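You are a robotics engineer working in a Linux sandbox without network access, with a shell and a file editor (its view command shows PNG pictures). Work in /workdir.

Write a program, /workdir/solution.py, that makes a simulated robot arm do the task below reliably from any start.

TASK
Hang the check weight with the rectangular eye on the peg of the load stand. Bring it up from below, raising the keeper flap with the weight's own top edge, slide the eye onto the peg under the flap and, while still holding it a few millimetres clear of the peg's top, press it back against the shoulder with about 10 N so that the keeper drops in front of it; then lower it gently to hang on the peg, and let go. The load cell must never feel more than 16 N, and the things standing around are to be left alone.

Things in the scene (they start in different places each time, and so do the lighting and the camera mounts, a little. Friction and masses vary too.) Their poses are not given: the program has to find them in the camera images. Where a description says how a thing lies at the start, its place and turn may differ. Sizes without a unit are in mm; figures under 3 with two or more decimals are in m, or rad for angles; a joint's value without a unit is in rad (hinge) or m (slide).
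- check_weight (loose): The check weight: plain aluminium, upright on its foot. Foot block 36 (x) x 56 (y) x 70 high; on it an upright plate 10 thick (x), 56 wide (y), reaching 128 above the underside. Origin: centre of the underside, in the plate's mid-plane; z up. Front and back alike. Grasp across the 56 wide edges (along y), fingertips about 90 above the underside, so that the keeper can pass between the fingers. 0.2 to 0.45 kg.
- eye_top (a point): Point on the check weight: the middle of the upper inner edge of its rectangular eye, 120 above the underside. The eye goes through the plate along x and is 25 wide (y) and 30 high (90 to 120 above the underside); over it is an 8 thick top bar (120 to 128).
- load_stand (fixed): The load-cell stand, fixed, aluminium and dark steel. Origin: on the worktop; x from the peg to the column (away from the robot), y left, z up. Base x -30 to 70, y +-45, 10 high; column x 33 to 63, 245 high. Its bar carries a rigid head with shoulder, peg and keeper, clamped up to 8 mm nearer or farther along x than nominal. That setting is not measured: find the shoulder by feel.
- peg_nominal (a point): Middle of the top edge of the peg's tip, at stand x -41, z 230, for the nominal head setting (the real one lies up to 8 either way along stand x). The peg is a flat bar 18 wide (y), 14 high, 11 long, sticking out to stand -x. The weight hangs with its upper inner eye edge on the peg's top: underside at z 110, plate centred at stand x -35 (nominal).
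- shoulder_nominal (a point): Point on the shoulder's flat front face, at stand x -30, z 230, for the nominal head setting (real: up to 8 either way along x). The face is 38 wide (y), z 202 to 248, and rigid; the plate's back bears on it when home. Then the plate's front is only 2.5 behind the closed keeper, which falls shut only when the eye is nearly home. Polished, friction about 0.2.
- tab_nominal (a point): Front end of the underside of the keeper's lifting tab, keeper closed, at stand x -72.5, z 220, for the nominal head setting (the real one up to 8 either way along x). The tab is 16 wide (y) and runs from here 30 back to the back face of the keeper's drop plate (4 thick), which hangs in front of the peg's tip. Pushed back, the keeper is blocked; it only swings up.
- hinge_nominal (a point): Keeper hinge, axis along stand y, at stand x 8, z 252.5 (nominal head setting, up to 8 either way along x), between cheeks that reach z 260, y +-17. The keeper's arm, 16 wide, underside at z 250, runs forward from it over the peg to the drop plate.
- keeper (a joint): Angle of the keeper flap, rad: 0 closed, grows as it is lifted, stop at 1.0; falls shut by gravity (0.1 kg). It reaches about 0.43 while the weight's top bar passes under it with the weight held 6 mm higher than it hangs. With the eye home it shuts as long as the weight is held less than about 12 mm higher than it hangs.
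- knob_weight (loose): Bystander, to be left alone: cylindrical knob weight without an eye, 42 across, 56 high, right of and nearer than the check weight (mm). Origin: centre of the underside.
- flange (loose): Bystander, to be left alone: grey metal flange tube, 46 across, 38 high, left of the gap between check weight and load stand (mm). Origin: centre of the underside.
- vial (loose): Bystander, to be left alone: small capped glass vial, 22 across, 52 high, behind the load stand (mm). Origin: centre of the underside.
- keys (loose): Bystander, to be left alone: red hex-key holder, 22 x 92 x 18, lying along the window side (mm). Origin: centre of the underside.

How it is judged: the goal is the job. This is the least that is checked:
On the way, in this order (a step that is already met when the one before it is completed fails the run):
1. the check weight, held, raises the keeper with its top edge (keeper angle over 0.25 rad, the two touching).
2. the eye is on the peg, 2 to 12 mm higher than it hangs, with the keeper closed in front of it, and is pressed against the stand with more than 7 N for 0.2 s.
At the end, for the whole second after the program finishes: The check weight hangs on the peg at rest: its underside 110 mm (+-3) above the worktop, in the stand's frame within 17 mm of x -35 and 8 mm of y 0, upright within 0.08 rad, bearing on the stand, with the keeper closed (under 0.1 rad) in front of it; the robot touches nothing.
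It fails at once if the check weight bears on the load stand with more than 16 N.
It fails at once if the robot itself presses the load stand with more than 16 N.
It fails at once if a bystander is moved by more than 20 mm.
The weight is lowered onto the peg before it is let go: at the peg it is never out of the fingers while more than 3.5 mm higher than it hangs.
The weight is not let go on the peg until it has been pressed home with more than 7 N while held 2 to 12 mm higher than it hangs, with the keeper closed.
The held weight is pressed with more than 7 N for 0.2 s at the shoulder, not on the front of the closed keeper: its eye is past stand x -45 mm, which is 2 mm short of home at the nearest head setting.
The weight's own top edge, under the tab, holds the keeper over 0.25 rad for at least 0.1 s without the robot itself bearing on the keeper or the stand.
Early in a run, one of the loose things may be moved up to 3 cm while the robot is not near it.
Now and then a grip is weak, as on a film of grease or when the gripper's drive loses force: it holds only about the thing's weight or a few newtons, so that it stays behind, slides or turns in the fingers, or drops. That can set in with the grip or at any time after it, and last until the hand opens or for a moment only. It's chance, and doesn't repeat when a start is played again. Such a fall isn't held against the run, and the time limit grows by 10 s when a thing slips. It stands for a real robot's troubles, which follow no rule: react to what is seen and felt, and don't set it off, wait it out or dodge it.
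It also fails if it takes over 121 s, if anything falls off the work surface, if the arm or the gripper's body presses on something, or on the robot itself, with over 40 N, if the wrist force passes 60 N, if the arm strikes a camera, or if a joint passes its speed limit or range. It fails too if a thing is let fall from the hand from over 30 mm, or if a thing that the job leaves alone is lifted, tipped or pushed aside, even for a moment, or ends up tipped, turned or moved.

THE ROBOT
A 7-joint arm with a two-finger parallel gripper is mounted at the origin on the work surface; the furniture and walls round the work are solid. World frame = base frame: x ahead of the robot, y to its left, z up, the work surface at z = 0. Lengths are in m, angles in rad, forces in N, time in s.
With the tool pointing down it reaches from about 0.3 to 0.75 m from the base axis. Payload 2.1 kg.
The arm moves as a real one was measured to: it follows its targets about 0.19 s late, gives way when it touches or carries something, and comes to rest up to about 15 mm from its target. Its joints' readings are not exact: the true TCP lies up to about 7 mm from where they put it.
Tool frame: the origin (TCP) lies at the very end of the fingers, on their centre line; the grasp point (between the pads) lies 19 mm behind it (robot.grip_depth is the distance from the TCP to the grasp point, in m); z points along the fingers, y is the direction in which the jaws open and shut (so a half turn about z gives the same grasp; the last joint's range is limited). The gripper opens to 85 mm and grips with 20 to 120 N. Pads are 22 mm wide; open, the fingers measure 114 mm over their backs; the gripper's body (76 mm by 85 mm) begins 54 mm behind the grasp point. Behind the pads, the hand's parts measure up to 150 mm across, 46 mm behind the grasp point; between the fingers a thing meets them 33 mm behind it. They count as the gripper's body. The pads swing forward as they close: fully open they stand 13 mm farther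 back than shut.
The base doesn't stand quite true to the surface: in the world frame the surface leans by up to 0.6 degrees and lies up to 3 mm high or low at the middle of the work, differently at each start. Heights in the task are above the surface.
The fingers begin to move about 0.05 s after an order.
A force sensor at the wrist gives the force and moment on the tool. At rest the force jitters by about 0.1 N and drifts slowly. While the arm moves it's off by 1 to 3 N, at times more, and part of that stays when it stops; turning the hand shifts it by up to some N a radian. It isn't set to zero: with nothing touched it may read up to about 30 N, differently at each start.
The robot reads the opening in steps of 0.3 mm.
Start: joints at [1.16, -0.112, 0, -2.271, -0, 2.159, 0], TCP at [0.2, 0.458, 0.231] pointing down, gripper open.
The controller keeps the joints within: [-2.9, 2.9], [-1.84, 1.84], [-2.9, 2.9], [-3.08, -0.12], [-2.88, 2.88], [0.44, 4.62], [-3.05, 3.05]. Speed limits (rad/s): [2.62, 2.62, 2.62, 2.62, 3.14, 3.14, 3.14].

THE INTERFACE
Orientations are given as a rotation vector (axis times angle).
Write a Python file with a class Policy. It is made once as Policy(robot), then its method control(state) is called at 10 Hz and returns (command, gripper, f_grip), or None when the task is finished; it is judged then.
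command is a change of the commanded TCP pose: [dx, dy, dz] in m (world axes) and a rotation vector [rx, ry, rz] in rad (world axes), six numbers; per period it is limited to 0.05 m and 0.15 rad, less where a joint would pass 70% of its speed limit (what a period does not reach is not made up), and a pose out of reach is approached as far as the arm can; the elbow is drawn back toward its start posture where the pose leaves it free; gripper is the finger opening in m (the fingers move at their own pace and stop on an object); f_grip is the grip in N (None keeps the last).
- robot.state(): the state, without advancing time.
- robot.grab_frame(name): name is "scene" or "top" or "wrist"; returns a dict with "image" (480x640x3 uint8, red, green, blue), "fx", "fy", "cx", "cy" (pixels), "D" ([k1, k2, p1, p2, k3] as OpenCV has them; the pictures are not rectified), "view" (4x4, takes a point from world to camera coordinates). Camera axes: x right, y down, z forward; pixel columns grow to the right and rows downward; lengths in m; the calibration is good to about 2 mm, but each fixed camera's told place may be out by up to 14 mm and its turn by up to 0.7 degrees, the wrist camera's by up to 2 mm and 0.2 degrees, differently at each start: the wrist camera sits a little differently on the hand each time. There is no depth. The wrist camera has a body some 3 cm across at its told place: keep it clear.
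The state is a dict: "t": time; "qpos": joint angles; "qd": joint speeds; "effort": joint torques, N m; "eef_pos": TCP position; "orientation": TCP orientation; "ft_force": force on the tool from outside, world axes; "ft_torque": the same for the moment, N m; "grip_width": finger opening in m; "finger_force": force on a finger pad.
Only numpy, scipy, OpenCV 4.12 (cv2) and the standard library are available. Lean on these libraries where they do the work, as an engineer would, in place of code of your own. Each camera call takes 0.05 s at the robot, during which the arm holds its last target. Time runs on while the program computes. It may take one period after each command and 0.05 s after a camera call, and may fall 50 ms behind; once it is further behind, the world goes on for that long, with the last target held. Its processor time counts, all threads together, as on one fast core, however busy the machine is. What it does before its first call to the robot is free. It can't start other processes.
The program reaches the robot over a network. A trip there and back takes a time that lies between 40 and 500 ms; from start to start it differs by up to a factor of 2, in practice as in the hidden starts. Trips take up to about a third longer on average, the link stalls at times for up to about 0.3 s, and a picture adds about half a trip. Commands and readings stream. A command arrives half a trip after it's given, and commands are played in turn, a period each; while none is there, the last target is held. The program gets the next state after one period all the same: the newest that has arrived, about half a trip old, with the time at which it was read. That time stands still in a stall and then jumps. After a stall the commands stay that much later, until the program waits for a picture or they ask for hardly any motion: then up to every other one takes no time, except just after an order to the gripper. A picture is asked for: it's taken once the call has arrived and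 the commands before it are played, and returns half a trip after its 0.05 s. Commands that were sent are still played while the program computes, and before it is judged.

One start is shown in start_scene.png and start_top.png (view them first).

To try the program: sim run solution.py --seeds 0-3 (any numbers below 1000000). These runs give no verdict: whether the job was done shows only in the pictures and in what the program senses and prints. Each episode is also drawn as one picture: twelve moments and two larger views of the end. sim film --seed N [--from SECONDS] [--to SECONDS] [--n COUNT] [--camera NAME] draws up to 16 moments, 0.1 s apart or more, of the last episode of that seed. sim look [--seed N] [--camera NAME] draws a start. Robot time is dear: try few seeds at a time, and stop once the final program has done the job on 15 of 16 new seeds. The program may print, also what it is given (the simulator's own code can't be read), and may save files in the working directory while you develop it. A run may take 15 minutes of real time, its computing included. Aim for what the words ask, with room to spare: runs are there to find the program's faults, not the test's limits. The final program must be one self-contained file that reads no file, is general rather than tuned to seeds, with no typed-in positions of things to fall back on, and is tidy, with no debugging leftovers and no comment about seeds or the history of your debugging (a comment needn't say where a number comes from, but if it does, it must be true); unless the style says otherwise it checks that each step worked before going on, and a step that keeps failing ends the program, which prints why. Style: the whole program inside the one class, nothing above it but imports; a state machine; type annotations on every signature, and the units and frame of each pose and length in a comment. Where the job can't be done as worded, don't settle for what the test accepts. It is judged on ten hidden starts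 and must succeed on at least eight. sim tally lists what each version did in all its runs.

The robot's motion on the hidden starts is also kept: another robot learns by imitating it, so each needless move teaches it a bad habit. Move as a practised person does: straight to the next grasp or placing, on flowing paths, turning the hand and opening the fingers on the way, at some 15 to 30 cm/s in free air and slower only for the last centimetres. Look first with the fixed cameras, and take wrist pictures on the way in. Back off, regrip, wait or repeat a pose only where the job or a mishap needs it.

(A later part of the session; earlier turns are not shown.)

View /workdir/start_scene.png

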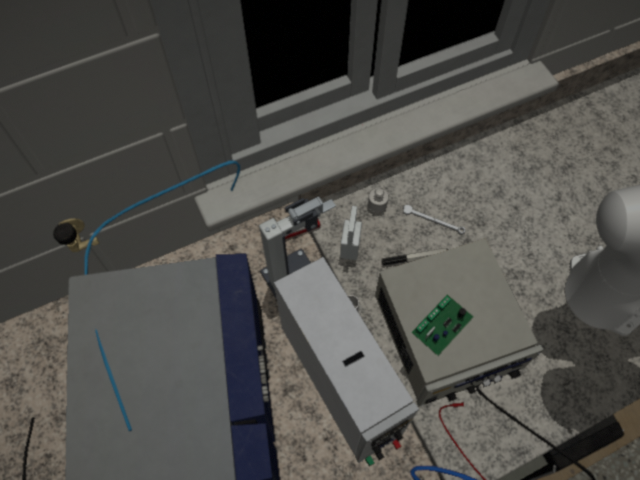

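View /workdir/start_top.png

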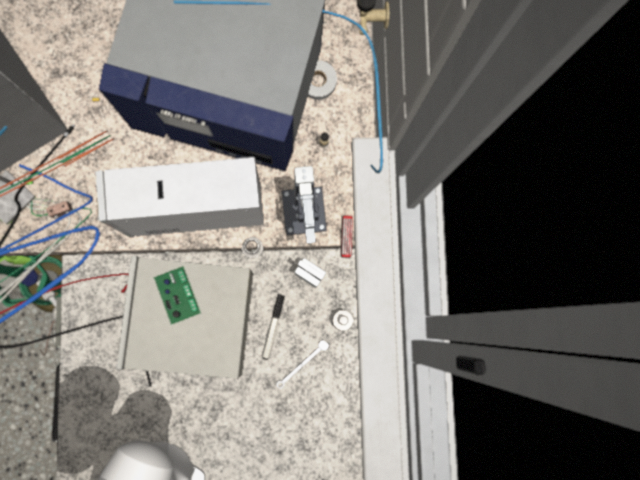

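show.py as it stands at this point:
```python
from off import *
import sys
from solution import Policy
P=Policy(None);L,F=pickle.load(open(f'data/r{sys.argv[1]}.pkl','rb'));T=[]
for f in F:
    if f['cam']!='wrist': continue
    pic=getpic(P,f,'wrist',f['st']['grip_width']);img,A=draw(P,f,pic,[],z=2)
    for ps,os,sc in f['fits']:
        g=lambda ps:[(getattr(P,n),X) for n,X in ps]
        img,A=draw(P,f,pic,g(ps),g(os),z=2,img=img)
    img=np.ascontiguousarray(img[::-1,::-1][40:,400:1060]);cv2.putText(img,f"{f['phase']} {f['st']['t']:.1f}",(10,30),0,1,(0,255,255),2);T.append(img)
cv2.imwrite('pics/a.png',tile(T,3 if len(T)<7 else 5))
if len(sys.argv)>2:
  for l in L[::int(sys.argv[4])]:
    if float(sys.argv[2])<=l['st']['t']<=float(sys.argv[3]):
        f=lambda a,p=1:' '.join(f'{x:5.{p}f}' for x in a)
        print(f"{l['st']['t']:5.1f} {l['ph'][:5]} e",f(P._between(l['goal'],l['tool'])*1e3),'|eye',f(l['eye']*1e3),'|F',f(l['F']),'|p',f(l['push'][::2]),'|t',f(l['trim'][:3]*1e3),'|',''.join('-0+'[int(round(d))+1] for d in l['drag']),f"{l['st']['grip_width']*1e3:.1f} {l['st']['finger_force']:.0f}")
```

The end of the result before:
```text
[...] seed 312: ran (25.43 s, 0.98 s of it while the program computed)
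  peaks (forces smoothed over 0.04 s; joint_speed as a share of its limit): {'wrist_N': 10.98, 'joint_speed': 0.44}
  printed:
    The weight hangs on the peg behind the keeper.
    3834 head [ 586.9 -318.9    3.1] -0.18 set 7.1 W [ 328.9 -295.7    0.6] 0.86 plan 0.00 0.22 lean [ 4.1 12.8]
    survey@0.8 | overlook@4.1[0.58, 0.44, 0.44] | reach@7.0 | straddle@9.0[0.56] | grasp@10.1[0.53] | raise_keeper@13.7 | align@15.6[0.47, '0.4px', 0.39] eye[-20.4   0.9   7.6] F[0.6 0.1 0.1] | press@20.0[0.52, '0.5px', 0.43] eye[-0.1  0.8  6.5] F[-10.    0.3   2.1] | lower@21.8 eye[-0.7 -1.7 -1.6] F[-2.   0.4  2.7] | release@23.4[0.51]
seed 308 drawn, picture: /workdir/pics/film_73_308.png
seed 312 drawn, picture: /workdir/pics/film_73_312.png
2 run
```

```bash
cd /workdir && python3 show.py 3834 10 14.4 1 | cut -c1-110; python3 show.py 9330 9.0 20 2 | cut -c1-160; python3 - <<'EOF'
import pickle,numpy as np,cv2
L,F=pickle.load(open('/workdir/data/r9330.pkl','rb'))
for l in L[40:170:6]: print(round(l['st']['t'],1),l['ph'],np.round(l['st']['qpos'],2))
a=cv2.imread('/workdir/pics/a.png');cv2.imwrite('/workdir/pics/a.png',cv2.resize(a[:a.shape[0]//2],None,fx=.6,fy=.6))
EOF
```

View /workdir/pics/a.png

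```text
 10.1 raise e  -1.2  -0.7  -3.8  -0.6   4.3   0.2 |eye -222.9 -22.2 -110.9 |F  -4.4  -4.0  -1.1 |p   0.0   3.2
 10.2 raise e  -0.9  -0.6  -8.7  -0.5   3.4   0.4 |eye -222.9 -22.2 -110.9 |F  -4.3  -4.0  -1.1 |p   0.0   3.2
 10.3 raise e  -1.3  -0.3 -16.2  -0.4   2.6  17.0 |eye -222.9 -22.2 -110.9 |F  -4.4  -4.0  -1.1 |p   0.0   3.2
 10.4 raise e  -2.9   0.1 -26.4  -0.1   2.1  61.0 |eye -222.9 -22.2 -110.9 |F  -4.3  -4.0  -1.0 |p   0.0   3.2
 10.5 raise e  -5.8   0.6 -36.6   0.2   2.4 132.4 |eye -222.8 -22.2 -110.9 |F  -4.4  -4.1  -1.1 |p   0.0   3.2
 10.6 raise e  -9.8   1.2 -46.8   0.2   3.1 231.4 |eye -222.7 -22.1 -110.7 |F  -4.4  -3.8  -3.5 |p   0.0   3.2
 10.7 raise e -13.6   1.7 -55.3  -1.5   2.0 341.7 |eye -221.8 -22.0 -108.8 |F  -3.9  -4.2  -3.6 |p   0.0   3.2
 10.8 raise e -20.6   2.4 -59.5  -1.6   2.6 437.8 |eye -221.1 -21.8 -104.7 |F  -3.6  -3.9  -3.5 |p   0.0   3.2
 10.9 raise e -30.6   2.8 -58.7  -0.8   3.7 508.6 |eye -220.0 -21.9 -97.9 |F  -3.8  -4.2  -3.2 |p   0.0   3.2 
 11.0 raise e -42.7   3.0 -53.0  -1.0   3.4 547.1 |eye -217.6 -22.1 -88.5 |F  -3.4  -4.6  -4.0 |p   0.0   3.2 
 11.1 raise e -56.1   2.1 -43.3  -5.7   1.4 550.8 |eye -213.2 -23.0 -77.4 |F  -4.1  -4.2  -2.6 |p   0.0   3.2 
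 11.2 raise e -68.8   1.8 -33.4  -9.8  -0.3 543.3 |eye -208.0 -23.2 -66.3 |F  -4.5  -4.1  -2.8 |p   0.0   3.2 
 11.3 raise e -82.4   2.6 -26.0  -9.5  -0.2 538.2 |eye -203.7 -22.5 -57.7 |F  -5.0  -3.2  -3.1 |p   0.0   3.2 
 11.4 raise e -94.8   4.7 -18.8  -5.5  -1.7 521.5 |eye -198.6 -20.4 -49.2 |F  -3.8  -3.7  -1.8 |p   0.0   3.2 
 11.5 raise e -99.9   7.7 -11.3   0.1  -8.1 459.0 |eye -188.9 -16.7 -40.7 |F  -4.5  -3.6  -2.2 |p   0.0   3.2 
 11.6 raise e -103.7   9.6  -8.6   2.2 -10.3 432.3 |eye -180.8 -14.3 -37.3 |F  -4.5  -4.3  -1.5 |p   0.0   3.2
 11.7 raise e -96.0  12.0  -4.8   2.2 -12.0 361.1 |eye -164.3  -9.9 -33.0 |F  -3.3  -3.7  -2.9 |p   0.0   3.2 
 11.8 raise e -83.9  13.6  -2.4   1.6 -11.3 282.9 |eye -146.3  -6.1 -30.6 |F  -3.2  -3.0  -3.0 |p   0.0   3.2 
 11.9 raise e -74.0  14.3  -1.4   1.6  -9.7 215.5 |eye -130.6  -3.6 -29.5 |F  -3.2  -2.9  -2.8 |p   0.0   3.2 
 12.0 raise e -63.2  14.1  -0.7   1.7  -7.6 145.2 |eye -113.8  -1.8 -28.8 |F  -2.4  -3.5  -2.6 |p   0.0   3.2 
 12.1 raise e -52.5  13.4  -0.4   2.4  -6.1  81.6 |eye -97.1  -0.5 -28.5 |F  -2.5  -2.9  -1.9 |p   0.0   3.2 |
 12.2 raise e -44.5  12.5  -1.2   1.5  -4.5  40.4 |eye -83.9   0.0 -28.5 |F  -3.1  -3.4  -3.3 |p   0.0   3.2 |
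 12.3 raise e -39.0  11.1  -3.0  -1.6  -3.3  19.8 |eye -74.8  -0.3 -28.6 |F  -2.7  -3.5  -3.2 |p   0.0   3.2 |
 12.4 raise e -31.3   8.1  -5.7  -4.0  -5.1   7.2 |eye -64.7  -1.7 -28.6 |F  -2.4  -2.6  -3.5 |p   0.0   3.2 |
 12.5 raise e -26.6   5.5  -9.1  -2.8  -3.2   4.1 |eye -59.0  -3.5 -28.3 |F  -2.8  -3.0  -2.9 |p   0.0   3.2 |
 12.6 raise e -21.0   2.3 -12.4  -2.9  -1.9   2.3 |eye -52.7  -5.5 -27.7 |F  -3.1  -3.3  -2.9 |p   0.0   3.2 |
 12.7 raise e -15.7   0.3 -16.0  -3.2  -1.5   1.8 |eye -47.0  -6.5 -27.3 |F  -2.6  -3.4  -2.9 |p   0.0   3.2 |
 12.8 raise e -11.0  -0.7 -19.6  -3.0  -1.2   1.8 |eye -42.1  -6.6 -26.9 |F  -2.7  -3.0  -3.0 |p   0.0   3.2 |
 12.9 raise e  -6.5  -1.5 -22.7  -2.4  -0.7   2.0 |eye -37.2  -6.5 -26.0 |F  -2.8  -3.6  -3.0 |p   0.0   3.2 |
 13.0 raise e  -4.2  -2.4 -24.2  -2.2  -0.8   1.9 |eye -34.5  -6.4 -24.1 |F  -2.2  -2.8  -3.4 |p   0.0   3.2 |
 13.1 raise e  -2.9  -4.0 -23.6  -2.6  -2.0   1.6 |eye -32.4  -6.8 -20.5 |F  -2.2  -3.2  -3.3 |p   0.0   3.2 |
 13.2 raise e  -2.6  -5.4 -22.9  -2.5  -2.2   1.4 |eye -31.4  -7.1 -17.6 |F  -2.4  -2.9  -3.4 |p   0.0   3.2 |
 13.3 raise e  -2.9  -6.3 -20.5  -1.4  -0.7   1.3 |eye -31.0  -7.0 -14.0 |F  -2.6  -3.4  -3.8 |p   0.0   3.2 |
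 13.4 raise e  -3.3  -6.5 -18.4  -0.7   0.5   1.3 |eye -31.1  -6.9 -11.1 |F  -2.8  -3.7  -4.1 |p   0.0   3.2 |
 13.5 raise e  -3.2  -6.3 -15.4  -0.3   1.1   1.3 |eye -31.0  -6.5  -8.0 |F  -3.1  -3.4  -3.9 |p   0.0   3.2 |
 13.6 raise e  -2.7  -5.4 -11.5  -0.5   1.5   1.5 |eye -30.6  -5.7  -4.1 |F  -2.7  -3.4  -3.7 |p   0.0   3.2 |
 13.7 align e  -1.9  -4.2  -8.4  -0.9   1.6   1.8 |eye -32.1  -3.4  -1.0 |F  -3.1  -3.4  -3.7 |p   0.0   3.2 |
 14.4 align e  -0.5   1.0  -2.4  -1.7   1.0   2.0 |eye -30.5   1.9   5.2 |F   0.0   0.0   0.0 |p   0.0   3.2 |
  9.2 strad e  -0.8  17.5  27.3  -2.1  -1.6  -3.6 |eye -261.1 -151.7 -203.1 |F -15.8  -2.7   2.7 |p   0.0   0.0 |t   1.0  -1.8  -2.1 | ++-+-++ 72.0 0
  9.4 strad e  -1.5  12.2  17.6  -2.4  -0.7  -2.4 |eye -261.9 -157.4 -213.7 |F -15.5  -2.5   2.6 |p   0.0   0.0 |t   1.6  -1.9  -2.2 | ++-+-++ 72.0 0
  9.6 strad e  -2.2   5.0   6.7   0.1  -0.8  -2.8 |eye -262.7 -164.1 -224.8 |F -15.7  -2.9   2.7 |p   0.0   0.0 |t   2.0  -1.9  -2.1 | ++-+0+0 72.0 0
  9.8 grasp e  -2.1   0.6  -1.0   6.0   0.4  -5.1 |eye -262.9 -167.7 -233.0 |F -16.1  -2.6   2.6 |p   0.0   0.0 |t   1.6  -1.9  -2.0 | ++-+0++ 72.0 0
 10.0 grasp e  -0.0  -0.6  -1.9   6.6  -0.5  -3.8 |eye -260.7 -168.9 -233.9 |F -15.7  -2.7   3.0 |p   0.0   0.0 |t   1.4  -1.9  -2.0 | +0-+-++ 72.0 0
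 10.6 raise e   1.4  -1.3  -3.6   2.3  -2.0  -0.9 |eye -245.2 -88.7 -112.1 |F -16.6  -1.7   6.0 |p   0.0   3.2 |t   1.1  -1.5  -1.8 | +---++- 55.0 49
 10.8 raise e   0.3  -1.3 -15.4   0.2  -1.1 -15.8 |eye -245.2 -88.7 -112.1 |F -16.6  -1.6   6.2 |p   0.0   3.2 |t   0.7  -1.0  -1.4 | --0-++- 55.0 49
 11.0 raise e  -3.7  -4.8 -31.1  -1.6  -2.7 -128.6 |eye -245.1 -88.7 -112.0 |F -16.0  -2.4   1.6 |p   0.0   3.2 |t   0.3  -0.8  -1.2 | -----+- 55.0 49
 11.2 raise e  -8.9 -12.3 -40.7   5.4  -8.7 -335.0 |eye -244.0 -89.0 -109.1 |F -13.8  -6.5 -11.6 |p   0.0   3.2 |t  -0.0  -0.6  -1.3 | -----+- 55.0 51
 11.4 withd e  -9.4  -9.4 -40.1  29.8  -0.7 -294.6 |eye -244.8 -86.7 -108.2 |F -15.5  -4.2  -7.5 |p   0.0   3.2 |t   0.1  -0.9  -0.9 | +-----+ 55.0 51
 11.6 withd e  -2.6  -6.4 -25.1  32.4  -4.3 -161.6 |eye -239.6 -84.2 -93.2 |F -16.5  -2.3  -0.7 |p   0.0   3.2 |t   0.2  -1.2   0.5 | +---0-+ 55.0 52
 11.8 raise e  -9.2  -7.0  -9.9  10.2 -12.6 -118.2 |eye -237.9 -79.4 -75.9 |F -15.9  -2.3   0.4 |p   0.0   3.2 |t  -0.7  -1.3   2.0 | +----+- 55.0 52
 12.0 raise e -31.8 -17.5  -8.1  -3.2 -15.8 -294.9 |eye -237.7 -77.3 -69.1 |F -15.3  -2.4   0.8 |p   0.0   3.2 |t  -0.7  -1.0   1.6 | ---+-+- 55.0 52
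 12.2 raise e -55.0 -29.9 -12.8  -2.4 -14.2 -486.8 |eye -234.9 -75.5 -67.8 |F -15.3  -3.1   0.4 |p   0.0   3.2 |t  -0.8  -1.2   1.2 | ---+-+- 55.0 52
 12.4 raise e -70.3 -35.8 -15.7   4.9 -14.6 -591.4 |eye -225.2 -68.0 -64.6 |F -15.5  -3.6   0.6 |p   0.0   3.2 |t  -0.7  -1.4   1.2 | 0+-+-+- 55.0 52
 12.6 raise e -77.2 -36.4 -13.6   5.2 -20.1 -621.6 |eye -207.7 -55.6 -56.4 |F -15.0  -2.7   0.3 |p   0.0   3.2 |t  -0.4  -1.8   1.0 | ++-+-+- 55.0 52
 12.8 raise e -82.8 -37.2  -7.8  -9.0 -23.8 -622.1 |eye -188.9 -43.8 -44.6 |F -14.7  -2.4   1.5 |p   0.0   3.2 |t   0.1  -2.1   0.2 | ++++-++ 55.0 52
 13.0 raise e -88.5 -40.0 -13.2 -28.5 -17.5 -650.9 |eye -170.9 -35.4 -44.6 |F -13.7  -2.0   0.6 |p   0.0   3.2 |t   0.7  -2.5  -0.4 | -+++-++ 55.0 52
 13.2 raise e -90.2 -33.6 -21.9 -28.1  -4.0 -613.5 |eye -155.5 -24.7 -50.6 |F -14.8  -1.8  -0.4 |p   0.0   3.2 |t   1.3  -3.0   0.0 | -+++++- 55.0 52
 13.4 raise e -82.3 -21.8 -17.1 -13.6   5.4 -468.9 |eye -135.9 -14.9 -45.5 |F -14.4  -1.9   0.2 |p   0.0   3.2 |t   2.5  -3.4   0.9 | ++-+++- 55.0 52
 13.6 raise e -79.7 -19.3 -10.3 -10.1  12.3 -338.1 |eye -121.7 -14.1 -38.5 |F -14.1  -2.4   0.3 |p   0.0   3.2 |t   3.9  -2.6   1.6 | ++-+++- 55.0 52
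 13.8 raise e -66.8 -16.7  -9.0  -4.5  19.7 -237.7 |eye -100.6 -12.9 -34.5 |F -13.5  -2.4   0.8 |p   0.0   3.2 |t   5.5  -0.5   2.3 | +--+++- 55.0 52
 14.0 raise e -48.6 -11.8 -16.7  -3.5  18.5 -209.4 |eye -80.0  -8.5 -35.6 |F -14.0  -1.9  -0.0 |p   0.0   3.2 |t   7.2   1.3   3.4 | +--0++- 55.0 52
 14.2 raise e -37.1  -9.3 -24.5  -7.2  21.5 -201.9 |eye -68.1  -6.0 -35.4 |F -14.3  -2.2   0.6 |p   0.0   3.2 |t   9.0   2.5   4.6 | +--0++- 55.0 52
 14.4 raise e -29.0  -6.7 -29.3  -7.2  20.9 -197.1 |eye -59.7  -3.5 -32.1 |F -13.5  -1.9   0.7 |p   0.0   3.2 |t  11.0   3.2   5.4 | +--+++- 55.0 52
 14.6 raise e -25.2  -5.4 -30.4  -2.8  20.8 -192.3 |eye -54.9  -2.4 -26.5 |F -13.8  -1.7   0.0 |p   0.0   3.2 |t  12.9   3.8   5.8 | +--+++- 55.0 52
 14.8 raise e -25.0  -5.3 -25.6  -0.9  19.6 -189.9 |eye -53.7  -2.5 -18.4 |F -14.1  -2.2  -0.1 |p   0.0   3.2 |t  14.7   4.5   6.3 | +--+++- 55.0 52
 15.0 raise e -24.1  -4.9 -17.1   1.4  18.9 -184.6 |eye -52.7  -2.3  -9.4 |F -15.5  -1.6   0.5 |p   0.0   3.2 |t  16.6   5.3   6.7 | +0-0++- 55.0 52
 15.2 raise e -23.7  -4.2 -12.1   3.4  20.8 -180.8 |eye -52.3  -1.8  -4.5 |F -17.2  -1.3   0.1 |p   0.0   3.2 |t  19.0   6.1   7.8 | ++-0++- 55.0 52
 15.4 raise e -19.7  -3.3  -8.1   3.0  14.9 -179.8 |eye -48.5  -0.9  -0.5 |F -13.7  -2.0   0.3 |p   0.0   3.2 |t  21.8   6.7   9.8 | ++-0++- 55.0 52
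 15.6 raise e -14.2  -2.4  -4.2  -1.0   5.1 -178.7 |eye -43.2  -0.1   3.4 |F -14.0  -1.4   0.5 |p   0.0   3.2 |t  24.6   7.1  10.6 | ++-+++- 55.0 52
 15.8 raise e -12.6  -1.9  -2.9  -1.0   2.4 -176.5 |eye -41.6   0.3   4.6 |F -13.9  -1.7   0.3 |p   0.0   3.2 |t  27.2   7.4  10.6 | ++-+++- 55.0 52
 16.0 align e -10.5  -1.6  -1.5  -0.3   1.1 -172.0 |eye -39.5   0.5   6.0 |F -14.2  -1.9   0.3 |p   0.0   3.2 |t  29.3   7.7  10.6 | ++-+++- 55.0 52
 16.7 withd e   3.3  -1.3  -1.5  -0.7   1.9 -158.9 |eye -31.7   0.5   6.0 |F  -0.2  -0.1  -0.1 |p   0.0   3.2 |t  26.8   8.0  11.1 | --+-++- 55.0 52
 16.9 withd e  17.1  -1.5  -1.3  -0.7   1.8 -158.8 |eye -31.9   0.1   6.2 |F  -0.2   0.1   0.1 |p   0.0   3.2 |t  26.2   8.4  11.5 | --+-+0- 55.0 52
 17.1 withd e  32.8  -1.9   0.2  -0.8  -0.9 -153.7 |eye -32.3  -0.6   7.7 |F   0.6   0.1   0.1 |p   0.0   3.2 |t  26.6   8.8  11.3 | ----+0- 55.0 52
 17.3 withd e  36.7  -2.6  -1.6   0.2   1.1 -146.1 |eye -39.2  -1.4   5.9 |F   0.2   0.7  -0.6 |p   0.0   3.2 |t  26.9   9.2  11.4 | 0---++- 55.0 52
 17.5 withd e  25.7  -2.3  -3.3  -1.7   5.3 -141.6 |eye -53.1  -1.0   4.2 |F   0.1   0.1  -0.3 |p   0.0   3.2 |t  26.9   9.5  11.9 | +---++- 55.0 52
 17.7 raise e   8.7  -2.5  10.8  -3.7   6.8 -140.3 |eye -68.6  -1.2   5.1 |F  -0.0  -0.4   0.3 |p   0.0   3.2 |t  26.8   9.9  12.3 | -++-+-- 55.0 52
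 17.9 raise e  -7.7  -1.3  30.1  -3.4   6.7 -138.3 |eye -78.6  -0.1   6.6 |F  -0.8  -0.1   0.3 |p   0.0   3.2 |t  26.8  10.3  12.3 | -++-+-- 55.0 52
 18.1 raise e -18.5   1.3  34.0  -0.9  -1.2 -133.9 |eye -78.6   2.5   6.0 |F  -0.1   0.2   0.5 |p   0.0   3.2 |t  27.0  10.0  12.2 | ++-++++ 55.0 52
 18.3 raise e -27.8   1.4  21.8  -3.8  -9.8 -134.3 |eye -76.1   3.1  -6.3 |F  -0.2   0.2   0.0 |p   0.0   3.2 |t  26.8   9.7  12.1 | ++-+-++ 55.0 52
 18.5 raise e -34.3   2.4   2.9   2.1  -3.4 -133.4 |eye -71.7   4.3 -24.3 |F   0.3   0.1  -0.7 |p   0.0   3.2 |t  27.0   9.4  12.3 | ++-+-++ 55.0 52
 18.7 raise e -32.6   0.7  -6.8   3.0   1.3 -132.9 |eye -64.6   2.7 -29.4 |F  -0.4   0.7  -0.7 |p   0.0   3.2 |t  27.2   9.1  12.8 | ++-+-++ 55.0 52
 18.9 raise e -19.1  -0.8 -10.9  -1.9  -8.3 -132.4 |eye -50.9   1.1 -25.7 |F   0.1  -0.2   0.1 |p   0.0   3.2 |t  27.1   9.3  12.4 | +--+-++ 55.0 52
 19.1 raise e  -6.7   0.5 -17.0  -2.6 -11.4 -128.5 |eye -38.3   2.4 -23.8 |F   0.4   0.1  -0.0 |p   0.0   3.2 |t  27.2   9.2  11.6 | +--+-++ 55.0 52
 19.3 raise e  -2.8   1.1 -19.8  -2.2 -10.6 -123.8 |eye -33.7   2.9 -19.1 |F   0.1   0.2  -0.1 |p   0.0   3.2 |t  27.6   8.9  11.6 | +--+-++ 55.0 52
 19.5 raise e  -4.5   0.7 -19.7  -1.5  -5.2 -120.2 |eye -34.2   2.5 -13.9 |F  -0.3   0.3  -1.0 |p   0.0   3.2 |t  28.0   8.7  11.8 | ++-+-++ 55.0 52
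 19.7 raise e  -5.3   0.4 -15.5  -0.1  -1.1 -116.8 |eye -34.4   2.0  -7.9 |F  -0.3   0.2  -0.8 |p   0.0   3.2 |t  28.5   8.6  11.8 | ++-+-+0 55.0 52
 19.9 align e  -3.9   0.1  -8.3   0.5  -0.2 -113.4 |eye -26.6  -1.1  -0.8 |F  -0.7   0.5  -0.6 |p   0.0   3.2 |t  29.4   8.7  13.8 | ++-+0+- 55.0 52
5.3 reach [-0.1  -0.39 -0.53 -2.21 -0.12  2.04 -0.51]
5.9 reach [-0.38 -0.47 -0.26 -2.47 -0.23  2.32  0.  ]
6.5 reach [-0.69 -0.5   0.07 -2.66 -0.43  2.51  0.71]
7.1 reach [-0.99 -0.44  0.42 -2.71 -0.65  2.53  1.48]
7.7 straddle [-1.16 -0.22  0.51 -2.65 -0.99  2.53  1.93]
8.8 straddle [-1.17 -0.06  0.44 -2.58 -1.17  2.56  2.05]
9.4 straddle [-1.11  0.03  0.34 -2.56 -1.33  2.58  2.16]
10.0 grasp [-1.05  0.11  0.26 -2.51 -1.39  2.59  2.2 ]
11.0 raise_keeper [-0.99  0.11  0.19 -2.51 -1.4   2.6   2.2 ]
11.6 withdraw [-0.98  0.03  0.13 -2.55 -1.42  2.74  2.03]
12.2 raise_keeper [-0.97 -0.06  0.09 -2.6  -1.54  2.83  1.97]
12.8 raise_keeper [-0.97 -0.04  0.04 -2.51 -1.99  3.16  1.95]
13.4 raise_keeper [-1.6   0.15  0.79 -2.26 -2.63  3.34  2.27]
14.0 raise_keeper [-1.24  0.29  0.46 -2.04 -2.54  3.52  1.99]
14.6 raise_keeper [-0.89  0.29  0.11 -1.99 -2.41  3.58  1.92]
15.2 raise_keeper [-0.69  0.27 -0.11 -1.96 -2.36  3.66  1.91]
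15.8 raise_keeper [-0.57  0.27 -0.23 -1.95 -2.29  3.68  1.86]
16.9 withdraw [-0.47  0.3  -0.34 -1.92 -2.24  3.71  1.83]
17.5 withdraw [-0.46  0.27 -0.39 -1.99 -2.18  3.73  1.72]
18.1 raise_keeper [-0.47  0.21 -0.41 -2.09 -2.14  3.73  1.61]
18.7 raise_keeper [-0.5   0.29 -0.38 -2.11 -1.99  3.69  1.46]
19.3 raise_keeper [-0.44  0.33 -0.4  -2.   -2.03  3.71  1.56]
```

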